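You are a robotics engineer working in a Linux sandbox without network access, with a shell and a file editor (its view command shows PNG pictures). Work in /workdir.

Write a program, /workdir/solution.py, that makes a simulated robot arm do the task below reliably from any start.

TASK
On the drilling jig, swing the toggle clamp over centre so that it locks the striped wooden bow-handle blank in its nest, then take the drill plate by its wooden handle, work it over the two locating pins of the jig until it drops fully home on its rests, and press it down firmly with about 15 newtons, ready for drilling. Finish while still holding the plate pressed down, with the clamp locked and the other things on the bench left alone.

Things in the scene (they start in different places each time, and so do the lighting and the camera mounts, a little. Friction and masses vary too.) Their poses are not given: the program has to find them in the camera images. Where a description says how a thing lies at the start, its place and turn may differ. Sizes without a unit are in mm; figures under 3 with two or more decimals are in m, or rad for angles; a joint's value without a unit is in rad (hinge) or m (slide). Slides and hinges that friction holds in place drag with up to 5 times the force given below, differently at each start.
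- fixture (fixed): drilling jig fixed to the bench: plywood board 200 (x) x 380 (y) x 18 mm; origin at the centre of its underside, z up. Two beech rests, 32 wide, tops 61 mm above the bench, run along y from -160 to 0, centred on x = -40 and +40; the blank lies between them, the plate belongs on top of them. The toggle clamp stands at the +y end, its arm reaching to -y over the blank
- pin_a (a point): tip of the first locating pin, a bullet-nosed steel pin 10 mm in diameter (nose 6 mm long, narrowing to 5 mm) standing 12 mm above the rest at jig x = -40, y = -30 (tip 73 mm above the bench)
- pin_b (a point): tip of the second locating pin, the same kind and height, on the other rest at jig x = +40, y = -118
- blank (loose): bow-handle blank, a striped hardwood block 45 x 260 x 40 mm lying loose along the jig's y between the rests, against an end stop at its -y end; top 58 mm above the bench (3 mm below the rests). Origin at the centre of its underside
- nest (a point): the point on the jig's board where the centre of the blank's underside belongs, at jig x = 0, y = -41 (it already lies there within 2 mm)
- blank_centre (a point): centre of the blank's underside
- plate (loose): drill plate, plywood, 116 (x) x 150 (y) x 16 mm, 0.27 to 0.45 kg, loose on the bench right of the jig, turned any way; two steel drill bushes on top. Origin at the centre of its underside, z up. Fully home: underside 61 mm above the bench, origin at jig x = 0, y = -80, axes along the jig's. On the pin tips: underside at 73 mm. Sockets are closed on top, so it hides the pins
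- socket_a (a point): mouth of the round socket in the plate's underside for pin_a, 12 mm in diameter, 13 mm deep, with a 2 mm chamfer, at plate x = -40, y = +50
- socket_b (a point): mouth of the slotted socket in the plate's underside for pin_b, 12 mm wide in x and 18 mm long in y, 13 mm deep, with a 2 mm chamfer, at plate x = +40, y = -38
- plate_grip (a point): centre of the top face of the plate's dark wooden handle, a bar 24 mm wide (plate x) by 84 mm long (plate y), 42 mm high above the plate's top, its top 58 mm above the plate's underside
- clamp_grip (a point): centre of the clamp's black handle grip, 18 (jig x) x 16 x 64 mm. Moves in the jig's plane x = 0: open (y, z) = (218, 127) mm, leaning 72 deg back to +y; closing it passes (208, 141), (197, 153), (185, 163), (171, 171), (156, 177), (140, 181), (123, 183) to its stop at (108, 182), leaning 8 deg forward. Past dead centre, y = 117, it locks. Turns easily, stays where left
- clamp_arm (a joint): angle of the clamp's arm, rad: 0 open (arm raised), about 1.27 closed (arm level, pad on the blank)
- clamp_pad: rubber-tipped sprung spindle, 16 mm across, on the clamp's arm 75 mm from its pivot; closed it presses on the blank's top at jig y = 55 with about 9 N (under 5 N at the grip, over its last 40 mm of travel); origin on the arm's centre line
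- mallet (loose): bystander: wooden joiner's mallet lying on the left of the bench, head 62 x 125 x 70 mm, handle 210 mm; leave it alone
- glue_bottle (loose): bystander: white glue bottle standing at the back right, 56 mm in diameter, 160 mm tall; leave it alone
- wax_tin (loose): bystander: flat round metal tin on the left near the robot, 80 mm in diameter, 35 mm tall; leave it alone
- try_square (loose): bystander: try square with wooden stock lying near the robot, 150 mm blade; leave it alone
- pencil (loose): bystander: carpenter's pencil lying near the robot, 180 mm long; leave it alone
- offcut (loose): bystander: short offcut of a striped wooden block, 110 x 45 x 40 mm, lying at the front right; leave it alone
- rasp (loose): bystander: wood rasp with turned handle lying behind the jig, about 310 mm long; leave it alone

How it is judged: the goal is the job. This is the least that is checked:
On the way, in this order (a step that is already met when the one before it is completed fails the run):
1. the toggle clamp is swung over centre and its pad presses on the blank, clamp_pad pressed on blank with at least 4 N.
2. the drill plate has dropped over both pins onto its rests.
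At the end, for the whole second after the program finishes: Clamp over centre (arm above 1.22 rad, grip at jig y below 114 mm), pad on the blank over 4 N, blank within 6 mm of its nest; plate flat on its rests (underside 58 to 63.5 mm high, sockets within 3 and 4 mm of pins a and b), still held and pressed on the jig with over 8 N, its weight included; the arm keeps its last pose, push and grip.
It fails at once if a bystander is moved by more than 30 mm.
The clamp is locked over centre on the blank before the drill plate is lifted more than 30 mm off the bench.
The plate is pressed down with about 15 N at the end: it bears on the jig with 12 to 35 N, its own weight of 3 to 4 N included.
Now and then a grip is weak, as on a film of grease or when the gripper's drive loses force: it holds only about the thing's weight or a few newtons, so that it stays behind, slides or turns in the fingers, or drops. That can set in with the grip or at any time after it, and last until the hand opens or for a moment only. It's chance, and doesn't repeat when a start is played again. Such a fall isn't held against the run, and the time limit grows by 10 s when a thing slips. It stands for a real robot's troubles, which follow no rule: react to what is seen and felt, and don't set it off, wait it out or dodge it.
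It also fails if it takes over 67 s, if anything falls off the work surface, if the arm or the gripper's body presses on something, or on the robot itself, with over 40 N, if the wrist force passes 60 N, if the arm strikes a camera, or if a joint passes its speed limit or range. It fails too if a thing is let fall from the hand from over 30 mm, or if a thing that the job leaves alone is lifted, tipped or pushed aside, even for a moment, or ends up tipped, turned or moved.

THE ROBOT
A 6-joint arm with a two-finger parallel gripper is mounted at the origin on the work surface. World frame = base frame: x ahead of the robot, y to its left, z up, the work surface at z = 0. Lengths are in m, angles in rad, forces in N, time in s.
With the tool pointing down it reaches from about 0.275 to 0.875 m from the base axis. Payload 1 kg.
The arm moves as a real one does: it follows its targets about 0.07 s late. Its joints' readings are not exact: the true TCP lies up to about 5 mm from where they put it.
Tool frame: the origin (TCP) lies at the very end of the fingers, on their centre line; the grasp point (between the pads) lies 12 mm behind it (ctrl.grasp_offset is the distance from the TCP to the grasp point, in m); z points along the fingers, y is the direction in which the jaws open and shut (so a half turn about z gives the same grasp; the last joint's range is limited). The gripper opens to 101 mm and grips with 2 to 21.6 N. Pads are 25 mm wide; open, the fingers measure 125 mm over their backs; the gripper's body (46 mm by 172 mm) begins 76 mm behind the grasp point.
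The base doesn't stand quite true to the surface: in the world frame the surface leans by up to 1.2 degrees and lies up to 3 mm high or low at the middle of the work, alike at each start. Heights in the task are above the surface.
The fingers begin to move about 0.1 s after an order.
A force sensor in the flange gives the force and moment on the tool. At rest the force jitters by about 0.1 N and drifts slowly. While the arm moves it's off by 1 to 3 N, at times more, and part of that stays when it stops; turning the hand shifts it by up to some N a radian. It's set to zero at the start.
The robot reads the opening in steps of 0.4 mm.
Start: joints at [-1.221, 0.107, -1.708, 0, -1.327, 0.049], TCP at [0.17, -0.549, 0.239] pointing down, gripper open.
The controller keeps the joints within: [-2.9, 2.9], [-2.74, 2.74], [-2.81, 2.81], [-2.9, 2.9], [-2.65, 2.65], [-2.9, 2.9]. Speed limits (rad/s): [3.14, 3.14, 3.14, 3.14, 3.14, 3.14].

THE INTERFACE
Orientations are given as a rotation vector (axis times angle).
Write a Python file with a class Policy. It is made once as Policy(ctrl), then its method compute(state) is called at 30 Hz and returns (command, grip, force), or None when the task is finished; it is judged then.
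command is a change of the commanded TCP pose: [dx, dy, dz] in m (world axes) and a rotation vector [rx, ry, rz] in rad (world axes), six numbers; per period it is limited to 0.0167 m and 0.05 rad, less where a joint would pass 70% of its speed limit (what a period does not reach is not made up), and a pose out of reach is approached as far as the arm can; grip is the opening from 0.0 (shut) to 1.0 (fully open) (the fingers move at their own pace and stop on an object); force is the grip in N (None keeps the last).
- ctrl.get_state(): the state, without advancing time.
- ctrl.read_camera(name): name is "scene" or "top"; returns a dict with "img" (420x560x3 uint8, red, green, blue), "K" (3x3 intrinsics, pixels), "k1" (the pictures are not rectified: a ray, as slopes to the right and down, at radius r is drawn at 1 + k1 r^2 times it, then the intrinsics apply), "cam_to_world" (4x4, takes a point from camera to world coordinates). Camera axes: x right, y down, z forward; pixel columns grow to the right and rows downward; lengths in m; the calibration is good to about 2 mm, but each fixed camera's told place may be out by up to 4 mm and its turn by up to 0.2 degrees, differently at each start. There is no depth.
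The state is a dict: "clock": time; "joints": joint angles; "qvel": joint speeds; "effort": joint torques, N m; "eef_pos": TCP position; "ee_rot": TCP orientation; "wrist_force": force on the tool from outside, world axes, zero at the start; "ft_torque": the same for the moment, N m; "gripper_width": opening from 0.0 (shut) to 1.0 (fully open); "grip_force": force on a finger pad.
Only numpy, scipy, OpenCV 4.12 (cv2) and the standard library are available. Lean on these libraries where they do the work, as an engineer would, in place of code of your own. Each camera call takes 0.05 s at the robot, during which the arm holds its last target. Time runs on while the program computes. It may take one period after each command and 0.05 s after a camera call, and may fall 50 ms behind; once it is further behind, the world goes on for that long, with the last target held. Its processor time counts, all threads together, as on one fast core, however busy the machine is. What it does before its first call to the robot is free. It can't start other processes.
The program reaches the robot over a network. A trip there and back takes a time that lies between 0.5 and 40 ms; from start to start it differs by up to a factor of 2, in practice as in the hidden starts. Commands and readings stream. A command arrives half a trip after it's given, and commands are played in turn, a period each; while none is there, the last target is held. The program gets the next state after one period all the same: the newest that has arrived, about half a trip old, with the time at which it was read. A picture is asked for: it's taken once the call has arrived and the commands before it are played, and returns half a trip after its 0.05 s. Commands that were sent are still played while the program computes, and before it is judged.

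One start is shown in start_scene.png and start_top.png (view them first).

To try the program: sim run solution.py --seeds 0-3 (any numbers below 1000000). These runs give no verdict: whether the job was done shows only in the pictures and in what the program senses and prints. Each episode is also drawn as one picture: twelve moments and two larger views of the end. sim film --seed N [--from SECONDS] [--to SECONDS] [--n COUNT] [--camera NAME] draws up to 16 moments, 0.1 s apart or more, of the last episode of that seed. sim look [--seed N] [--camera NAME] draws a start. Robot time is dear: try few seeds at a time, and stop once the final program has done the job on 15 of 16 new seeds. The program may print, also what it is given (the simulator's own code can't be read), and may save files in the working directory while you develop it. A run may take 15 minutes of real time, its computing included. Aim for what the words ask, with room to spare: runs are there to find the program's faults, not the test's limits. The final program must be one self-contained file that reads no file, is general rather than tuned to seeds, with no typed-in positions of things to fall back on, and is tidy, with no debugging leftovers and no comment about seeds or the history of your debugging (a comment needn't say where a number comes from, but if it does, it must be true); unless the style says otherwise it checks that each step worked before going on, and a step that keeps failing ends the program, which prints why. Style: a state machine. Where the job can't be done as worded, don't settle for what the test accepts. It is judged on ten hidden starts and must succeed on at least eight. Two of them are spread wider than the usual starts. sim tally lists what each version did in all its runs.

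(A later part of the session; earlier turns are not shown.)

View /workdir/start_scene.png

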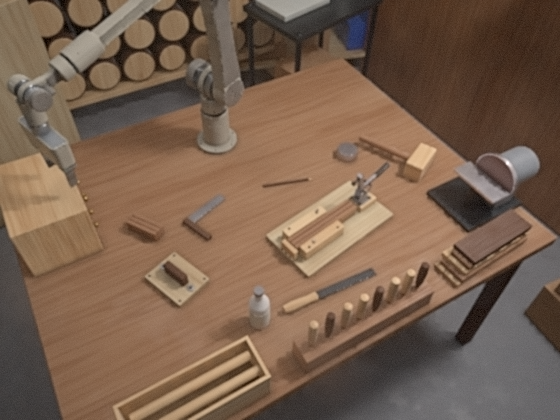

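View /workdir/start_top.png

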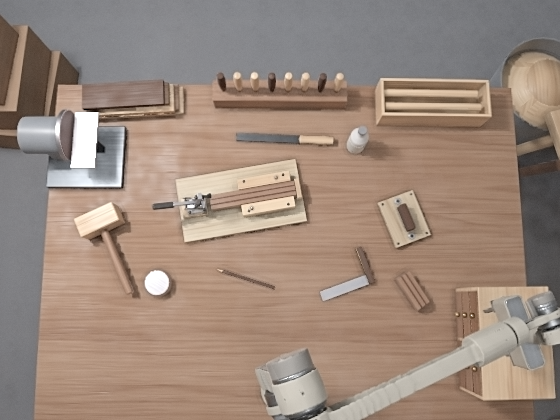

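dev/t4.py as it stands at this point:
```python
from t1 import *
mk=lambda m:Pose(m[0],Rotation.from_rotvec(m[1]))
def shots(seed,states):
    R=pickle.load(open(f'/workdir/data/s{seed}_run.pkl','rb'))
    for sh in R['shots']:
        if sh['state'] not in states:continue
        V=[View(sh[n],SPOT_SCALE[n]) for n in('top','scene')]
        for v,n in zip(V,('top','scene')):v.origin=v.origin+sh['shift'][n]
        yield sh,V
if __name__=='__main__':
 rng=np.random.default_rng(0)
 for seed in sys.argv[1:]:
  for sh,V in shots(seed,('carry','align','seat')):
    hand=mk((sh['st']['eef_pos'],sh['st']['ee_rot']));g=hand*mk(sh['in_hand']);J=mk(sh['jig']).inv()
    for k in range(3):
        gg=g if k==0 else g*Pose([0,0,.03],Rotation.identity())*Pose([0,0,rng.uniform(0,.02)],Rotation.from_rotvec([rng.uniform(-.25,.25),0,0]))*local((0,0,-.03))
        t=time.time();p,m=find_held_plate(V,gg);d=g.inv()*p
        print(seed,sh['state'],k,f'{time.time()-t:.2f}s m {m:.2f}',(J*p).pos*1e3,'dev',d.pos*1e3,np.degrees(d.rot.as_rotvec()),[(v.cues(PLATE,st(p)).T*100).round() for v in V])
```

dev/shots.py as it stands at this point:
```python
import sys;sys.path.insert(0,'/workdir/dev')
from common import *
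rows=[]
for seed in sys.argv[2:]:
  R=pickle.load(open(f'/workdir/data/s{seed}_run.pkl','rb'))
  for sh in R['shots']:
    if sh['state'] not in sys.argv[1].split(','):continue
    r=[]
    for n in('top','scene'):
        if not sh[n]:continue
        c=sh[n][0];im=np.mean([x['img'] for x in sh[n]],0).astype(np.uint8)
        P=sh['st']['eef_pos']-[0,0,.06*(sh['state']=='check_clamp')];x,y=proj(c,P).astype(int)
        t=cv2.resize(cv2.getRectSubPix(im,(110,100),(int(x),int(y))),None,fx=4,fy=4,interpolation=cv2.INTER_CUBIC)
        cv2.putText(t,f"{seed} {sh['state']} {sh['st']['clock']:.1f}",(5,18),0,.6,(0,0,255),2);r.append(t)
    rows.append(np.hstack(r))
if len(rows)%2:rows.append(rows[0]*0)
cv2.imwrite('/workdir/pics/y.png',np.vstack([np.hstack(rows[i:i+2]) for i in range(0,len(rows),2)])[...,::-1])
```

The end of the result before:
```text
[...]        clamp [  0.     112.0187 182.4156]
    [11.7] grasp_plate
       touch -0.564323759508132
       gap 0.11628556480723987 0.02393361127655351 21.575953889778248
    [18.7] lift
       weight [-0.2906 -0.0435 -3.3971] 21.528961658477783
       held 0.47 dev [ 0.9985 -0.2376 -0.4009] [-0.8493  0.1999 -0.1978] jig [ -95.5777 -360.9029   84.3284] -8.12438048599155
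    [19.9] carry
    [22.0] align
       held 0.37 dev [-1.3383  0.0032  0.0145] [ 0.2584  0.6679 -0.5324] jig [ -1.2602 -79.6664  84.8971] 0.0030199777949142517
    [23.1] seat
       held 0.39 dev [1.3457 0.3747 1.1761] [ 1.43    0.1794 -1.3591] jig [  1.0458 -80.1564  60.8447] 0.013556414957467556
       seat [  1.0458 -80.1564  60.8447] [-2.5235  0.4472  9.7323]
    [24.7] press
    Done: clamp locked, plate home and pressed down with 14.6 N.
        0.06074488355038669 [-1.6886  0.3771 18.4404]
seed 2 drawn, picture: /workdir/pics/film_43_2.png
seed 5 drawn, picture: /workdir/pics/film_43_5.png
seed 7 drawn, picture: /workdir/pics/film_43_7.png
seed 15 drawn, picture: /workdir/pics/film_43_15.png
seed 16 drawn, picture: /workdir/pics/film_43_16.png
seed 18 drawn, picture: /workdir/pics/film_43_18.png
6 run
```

```bash
cd /workdir/dev; cat > t9.py <<'E'
from t4 import *
from multiprocessing import Pool
def one(seed):
  out=[]
  for sh,V in shots(seed,('lift','align','seat')):
    hand=mk((sh['st']['eef_pos'],sh['st']['ee_rot']));g=hand*mk(sh['in_hand']);r=[]
    for dz,th in((0,0),(.008,0),(.015,0),(0,.14),(0,-.14),(.01,.25)):
        gg=g*local((0,0,.03))*Pose([0,0,dz],Rotation.from_rotvec([th,0,0]))*local((0,0,-.03))
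        p,m=find_held_plate(V,gg);d=gg.inv()*p;e=p.pos-gg.pos;e[2]=0
        q,m0=fit(V,PLATE,gg.shifted(e),.008)
        r.append(f'{m:.2f} {m-m0:+.3f} {d.pos[2]*1e3:+5.1f} {np.degrees(d.rot.as_rotvec()[0]):+5.1f}')
    out.append(f"{seed:>3} {sh['state']:6}"+' | '.join(r))
  return '\n'.join(out)
print('\n'.join(Pool(4).map(one,sys.argv[1:])))
E
python3 t9.py 18 2 5 7 15 16 1 4 6 10 13; python3 shots.py lift 5 13 2 6
```

View /workdir/pics/y.png

```text
 18 lift  0.37 +0.008  +1.5  +0.5 | 0.37 +0.053  -6.3  +0.8 | 0.37 +0.117 -13.5  +0.7 | 0.37 +0.072  +2.3  -7.7 | 0.37 +0.067  +1.9  +8.7 | 0.37 +0.135  -6.5 -13.6
 18 align 0.33 +0.003  +0.2  +1.3 | 0.33 +0.074  -8.6  +0.5 | 0.33 +0.071 -15.6  +0.9 | 0.33 +0.066  -1.0  -8.3 | 0.33 +0.096  -0.3  +8.6 | 0.33 +0.061  -9.4 -13.1
 18 seat  0.32 +0.000  +0.0  +0.0 | 0.32 +0.067  -8.6  -0.3 | 0.32 +0.087 -14.4  +0.5 | 0.32 +0.060  -0.1  -8.0 | 0.32 +0.081  -0.3  +7.7 | 0.32 +0.060  -8.9 -14.4
 18 align 0.34 +0.002  +0.6  +0.2 | 0.34 +0.060  -6.9  +0.5 | 0.34 +0.101 -14.4  +0.5 | 0.34 +0.084  -0.4  -7.2 | 0.34 +0.097  +3.1  +8.7 | 0.34 +0.075 -11.2 -14.2
 18 seat  0.35 +0.002  +0.7  +0.3 | 0.35 +0.074  -7.2  +1.0 | 0.35 +0.103 -14.7  +0.6 | 0.35 +0.083  +1.2  -7.5 | 0.35 +0.104  +1.3  +9.0 | 0.35 +0.082  -7.9 -13.2
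  2 lift  0.38 +0.006  -1.6  -0.7 | 0.38 +0.090  -9.7  -0.4 | 0.38 +0.093 -17.0  -0.6 | 0.38 +0.084  -1.5  -8.9 | 0.38 +0.102  -1.8  +7.8 | 0.38 +0.112 -10.2 -14.8
  2 align 0.38 +0.006  -2.6  -0.0 | 0.38 +0.074 -10.0  +0.0 | 0.38 +0.133 -17.0  +0.1 | 0.38 +0.074  -2.2  -8.3 | 0.38 +0.094  -0.9  +8.2 | 0.38 +0.067 -10.9 -14.3
  2 seat  0.41 +0.003  -1.3  +0.4 | 0.41 +0.095  -9.5  +0.2 | 0.41 +0.153 -16.2  -0.0 | 0.41 +0.064  -1.4  -8.2 | 0.41 +0.098  -1.1  +8.1 | 0.41 +0.072 -10.0 -14.2
  5 lift  0.43 +0.015  +4.1  -7.1 | 0.43 +0.111  -4.0  -7.0 | 0.43 +0.131 -11.2  -7.0 | 0.42 +0.127  +4.9 -15.0 | 0.42 +0.027  +4.0  +1.0 | 0.42 +0.142  -4.7 -20.0
  5 lift  0.42 +0.010  +3.4  -6.2 | 0.42 +0.097  -4.7  -5.9 | 0.42 +0.126 -11.4  -6.1 | 0.42 +0.111  +4.1 -14.0 | 0.42 +0.019  -1.1  +6.2 | 0.42 +0.137  -4.9 -20.0
  5 align 0.38 +0.006  -1.3  +0.7 | 0.38 +0.073  -9.5  +1.3 | 0.38 +0.102 -16.3  +1.5 | 0.38 +0.050  -1.2  -6.7 | 0.38 +0.109  -0.3  +8.9 | 0.38 +0.066 -11.2 -12.9
  5 seat  0.39 +0.005  -0.8  +2.5 | 0.39 +0.075  -6.4  +3.2 | 0.39 +0.107 -14.8  +2.1 | 0.39 +0.056  +0.6  -5.6 | 0.39 +0.120  +0.4 +10.7 | 0.39 +0.065  -7.8 -11.5
  5 align 0.39 +0.012  +2.7  +2.8 | 0.39 +0.069  -6.1  +2.5 | 0.39 +0.119 -12.8  +2.5 | 0.39 +0.068  +1.8  -5.7 | 0.39 +0.105  +2.9 +10.8 | 0.39 +0.068  -8.5 -11.6
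  5 seat  0.40 +0.022  +2.0  +3.0 | 0.40 +0.074  -5.8  +2.9 | 0.40 +0.130 -13.1  +3.4 | 0.40 +0.075  +2.9  -4.1 | 0.40 +0.131  +3.2 +11.8 | 0.40 +0.073  -6.9 -11.3
  7 lift  0.37 +0.008  +2.1  -0.3 | 0.37 +0.040  -5.9  -0.2 | 0.37 +0.101 -13.0  -0.4 | 0.37 +0.078  +2.3  -8.3 | 0.37 +0.059  +2.1  +7.4 | 0.37 +0.096  -6.1 -14.9
  7 align 0.34 +0.001  +0.7  -0.2 | 0.34 +0.056  -6.7  +0.1 | 0.34 +0.088 -13.9  -0.0 | 0.34 +0.064  +1.3  -7.9 | 0.34 +0.091  +0.8  +7.8 | 0.34 +0.056  -7.5 -14.7
  7 seat  0.35 +0.001  +0.4  -0.3 | 0.35 +0.057  -7.6  -0.3 | 0.35 +0.118 -14.8  -0.3 | 0.35 +0.068  +0.4  -8.3 | 0.35 +0.087  +0.7  +8.0 | 0.35 +0.062  -8.5 -14.7
  7 align 0.34 +0.003  +0.7  +0.6 | 0.34 +0.049  -6.6  +0.6 | 0.34 +0.097 -14.2  +0.6 | 0.34 +0.057  +0.4  -7.2 | 0.34 +0.087  +2.0  +8.8 | 0.34 +0.045  -9.7 -13.7
  7 seat  0.34 +0.002  +1.5  +1.2 | 0.34 +0.047  -6.2  +1.2 | 0.34 +0.089 -13.2  +1.4 | 0.34 +0.061  +2.4  -7.1 | 0.34 +0.093  +2.2  +9.3 | 0.34 +0.052  -7.2 -13.6
 15 lift  0.43 +0.002  +0.6  -0.1 | 0.43 +0.069  -7.4  +0.2 | 0.43 +0.092 -14.5  -0.2 | 0.43 +0.080  +1.0  -7.6 | 0.43 +0.112  +0.6  +8.1 | 0.43 +0.114  -7.7 -14.0
 15 align 0.34 +0.005  -0.9  +0.5 | 0.34 +0.081  -9.4  +0.1 | 0.34 +0.111 -15.8  +0.2 | 0.34 +0.067  -0.7  -7.9 | 0.34 +0.091  -0.9  +7.9 | 0.34 +0.057  -9.1 -14.1
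 15 seat  0.36 +0.005  +0.1  +0.1 | 0.36 +0.068  -7.5  +0.0 | 0.36 +0.124 -14.8  +0.2 | 0.36 +0.071  +0.9  -8.1 | 0.36 +0.094  +0.4  +7.9 | 0.36 +0.068  -8.7 -14.5
 16 lift  0.47 +0.003  -0.4  -0.8 | 0.47 +0.059  -8.8  -0.9 | 0.47 +0.079 -15.2  -0.6 | 0.47 +0.143  -0.1  -8.4 | 0.47 +0.103  -0.1  +7.4 | 0.47 +0.187  -9.1 -15.1
 16 align 0.37 +0.003  +0.0  +0.3 | 0.37 +0.075  -8.3  +0.4 | 0.37 +0.095 -14.4  +1.2 | 0.37 +0.072  -0.2  -7.9 | 0.37 +0.088  +0.2  +8.1 | 0.37 +0.079  -8.9 -14.2
 16 seat  0.39 +0.006  +1.2  +1.4 | 0.39 +0.070  -6.3  +1.5 | 0.39 +0.100 -13.8  +1.2 | 0.39 +0.076  +2.4  -6.7 | 0.39 +0.100  +2.4  +9.3 | 0.39 +0.082  -7.5 -13.0
  1 lift  0.42 +0.006  -2.7  +0.8 | 0.42 +0.074 -10.1  -0.2 | 0.42 +0.122 -17.3  +0.1 | 0.42 +0.089  -1.6  -7.9 | 0.42 +0.051  -1.6  +7.8 | 0.42 +0.145 -10.1 -14.5
  1 align 0.35 +0.006  +0.4  +1.1 | 0.35 +0.080  -7.5  +0.3 | 0.35 +0.065 -15.1  +0.5 | 0.35 +0.049  +0.2  -7.0 | 0.35 +0.063  +1.4  +8.8 | 0.35 +0.057  -9.9 -13.5
  1 seat  0.34 +0.003  +2.3  +1.9 | 0.34 +0.053  -6.5  +1.8 | 0.34 +0.095 -14.1  +1.4 | 0.34 +0.043  +1.2  -6.4 | 0.34 +0.055  +1.7  +9.3 | 0.34 +0.056  -7.4 -12.7
  4 lift  0.44 +0.010  -2.1  +1.0 | 0.44 +0.113 -10.1  +1.0 | 0.44 +0.137 -17.1  +0.7 | 0.44 +0.133  -1.1  -7.0 | 0.44 +0.111  -1.6  +8.8 | 0.44 +0.172 -10.4 -13.4
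  4 align 0.40 +0.003  -0.8  -0.0 | 0.40 +0.075  -9.1  +0.1 | 0.40 +0.103 -15.7  +0.5 | 0.40 +0.075  -0.7  -8.2 | 0.40 +0.113  -0.0  +8.6 | 0.40 +0.082  -9.5 -14.0
  4 seat  0.40 +0.002  -0.7  +0.6 | 0.40 +0.069  -8.7  +0.8 | 0.40 +0.097 -15.6  +0.8 | 0.40 +0.083  -0.7  -7.7 | 0.40 +0.120  -0.8  +8.3 | 0.40 +0.069  -9.2 -13.6
  4 align 0.39 +0.006  +0.1  +1.0 | 0.39 +0.083  -7.9  +0.9 | 0.39 +0.109 -15.3  +0.9 | 0.39 +0.080  -0.2  -7.2 | 0.39 +0.120  +1.0  +9.2 | 0.39 +0.099 -10.6 -13.1
  4 seat  0.40 +0.004  -0.5  +0.3 | 0.40 +0.088  -8.7  +0.5 | 0.40 +0.132 -15.6  +0.9 | 0.40 +0.073  -0.2  -7.1 | 0.40 +0.122  -0.5  +8.9 | 0.40 +0.087  -9.2 -13.7
  6 lift  0.37 +0.002  -0.8  -1.0 | 0.37 +0.069  -9.4  -0.6 | 0.37 +0.090 -16.0  -0.8 | 0.37 +0.093  -0.7  -8.5 | 0.37 +0.054  -0.7  +7.7 | 0.37 +0.122  -9.2 -15.3
  6 align 0.34 +0.007  +0.1  +0.4 | 0.34 +0.074  -8.0  +0.3 | 0.34 +0.106 -15.2  +0.4 | 0.34 +0.070  +0.0  -7.9 | 0.34 +0.099  +0.4  +8.3 | 0.34 +0.062  -9.3 -13.9
  6 seat  0.32 +0.003  +0.3  +1.5 | 0.32 +0.054  -7.3  +1.3 | 0.32 +0.094 -14.8  +1.0 | 0.32 +0.054  +1.4  -6.2 | 0.32 +0.083  +0.4  +8.8 | 0.32 +0.038  -8.2 -13.2
  6 align 0.34 +0.008  +2.2  +1.4 | 0.34 +0.054  -6.1  +1.2 | 0.34 +0.096 -13.0  +1.1 | 0.34 +0.063  +2.5  -6.7 | 0.34 +0.096  +2.7  +9.2 | 0.34 +0.062  -6.6 -13.0
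  6 seat  0.32 +0.011  +0.9  +0.9 | 0.32 +0.053  -6.5  +0.5 | 0.32 +0.098 -13.5  +0.6 | 0.32 +0.062  +1.5  -7.2 | 0.32 +0.076  +1.3  +8.7 | 0.32 +0.049  -7.8 -13.5
  6 align 0.32 +0.005  +1.7  +0.8 | 0.32 +0.061  -6.7  +0.6 | 0.32 +0.087 -13.6  +0.9 | 0.32 +0.077  +1.4  -7.2 | 0.32 +0.086  +1.8  +8.8 | 0.32 +0.054  -7.5 -13.4
  6 seat  0.33 +0.011  +1.0  +1.2 | 0.33 +0.067  -6.9  +1.5 | 0.33 +0.075 -14.2  +1.0 | 0.33 +0.068  +1.4  -6.7 | 0.33 +0.086  +1.5  +9.3 | 0.33 +0.050  -8.1 -13.0
 10 lift  0.47 +0.005  -1.3  +0.2 | 0.47 +0.091  -8.1  +0.7 | 0.47 +0.135 -16.6  +0.4 | 0.47 +0.111  -2.1  -7.4 | 0.47 +0.102  -1.3  +8.5 | 0.47 +0.157 -10.4 -13.8
 10 align 0.33 +0.007  +0.1  -0.2 | 0.33 +0.056  -8.1  +0.1 | 0.33 +0.082 -15.2  -0.6 | 0.33 +0.046  +1.1  -7.9 | 0.33 +0.051  +0.6  +8.1 | 0.33 +0.062  -9.1 -15.1
 10 seat  0.34 +0.007  -0.1  +0.6 | 0.34 +0.069  -8.2  +0.8 | 0.34 +0.095 -15.1  +0.7 | 0.34 +0.053  +0.0  -7.2 | 0.34 +0.066  +1.0  +9.3 | 0.34 +0.068  -9.3 -13.8
 10 align 0.33 +0.007  +2.3  +0.9 | 0.33 +0.043  -5.5  +0.4 | 0.33 +0.080 -12.9  +0.9 | 0.33 +0.054  +2.7  -7.4 | 0.33 +0.046  +2.9  +8.8 | 0.33 +0.068  -6.9 -13.4
 10 seat  0.32 +0.004  +0.7  -0.1 | 0.32 +0.045  -6.3  +1.0 | 0.32 +0.072 -13.3  +0.5 | 0.32 +0.037  +1.2  -7.9 | 0.32 +0.044  -0.1  +7.5 | 0.32 +0.055  -7.8 -13.6
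 10 align 0.34 +0.007  +0.7  -0.7 | 0.34 +0.055  -8.1  -0.5 | 0.34 +0.074 -14.9  -0.7 | 0.34 +0.054  -0.5  -8.7 | 0.34 +0.049  +1.5  +7.6 | 0.34 +0.080 -11.3 -15.0
 10 seat  0.34 +0.004  +1.9  +0.9 | 0.34 +0.044  -6.2  +1.3 | 0.34 +0.071 -12.7  +1.1 | 0.34 +0.039  +1.9  -6.5 | 0.34 +0.063  +2.5  +9.0 | 0.34 +0.064  -6.8 -13.1
 13 lift  0.30 +0.003  +1.2  +0.6 | 0.30 +0.032  -5.9  +1.2 | 0.30 +0.045 -13.2  +1.0 | 0.30 +0.013  +1.7  -6.7 | 0.30 +0.023  +1.9  +9.2 | 0.30 +0.032  -7.3 -14.1
 13 align 0.35 +0.007  +1.0  +1.9 | 0.35 +0.080  -7.0  +2.1 | 0.34 +0.092 -13.7  +2.5 | 0.35 +0.063  +1.5  -5.8 | 0.35 +0.106  +2.1 +10.3 | 0.35 +0.080  -7.9 -12.2
 13 seat  0.35 +0.012  +2.1  +3.1 | 0.35 +0.062  -6.9  +2.8 | 0.35 +0.096 -13.3  +3.0 | 0.35 +0.050  +3.2  -4.6 | 0.35 +0.097  +2.3 +11.3 | 0.35 +0.071  -7.1 -11.2
```

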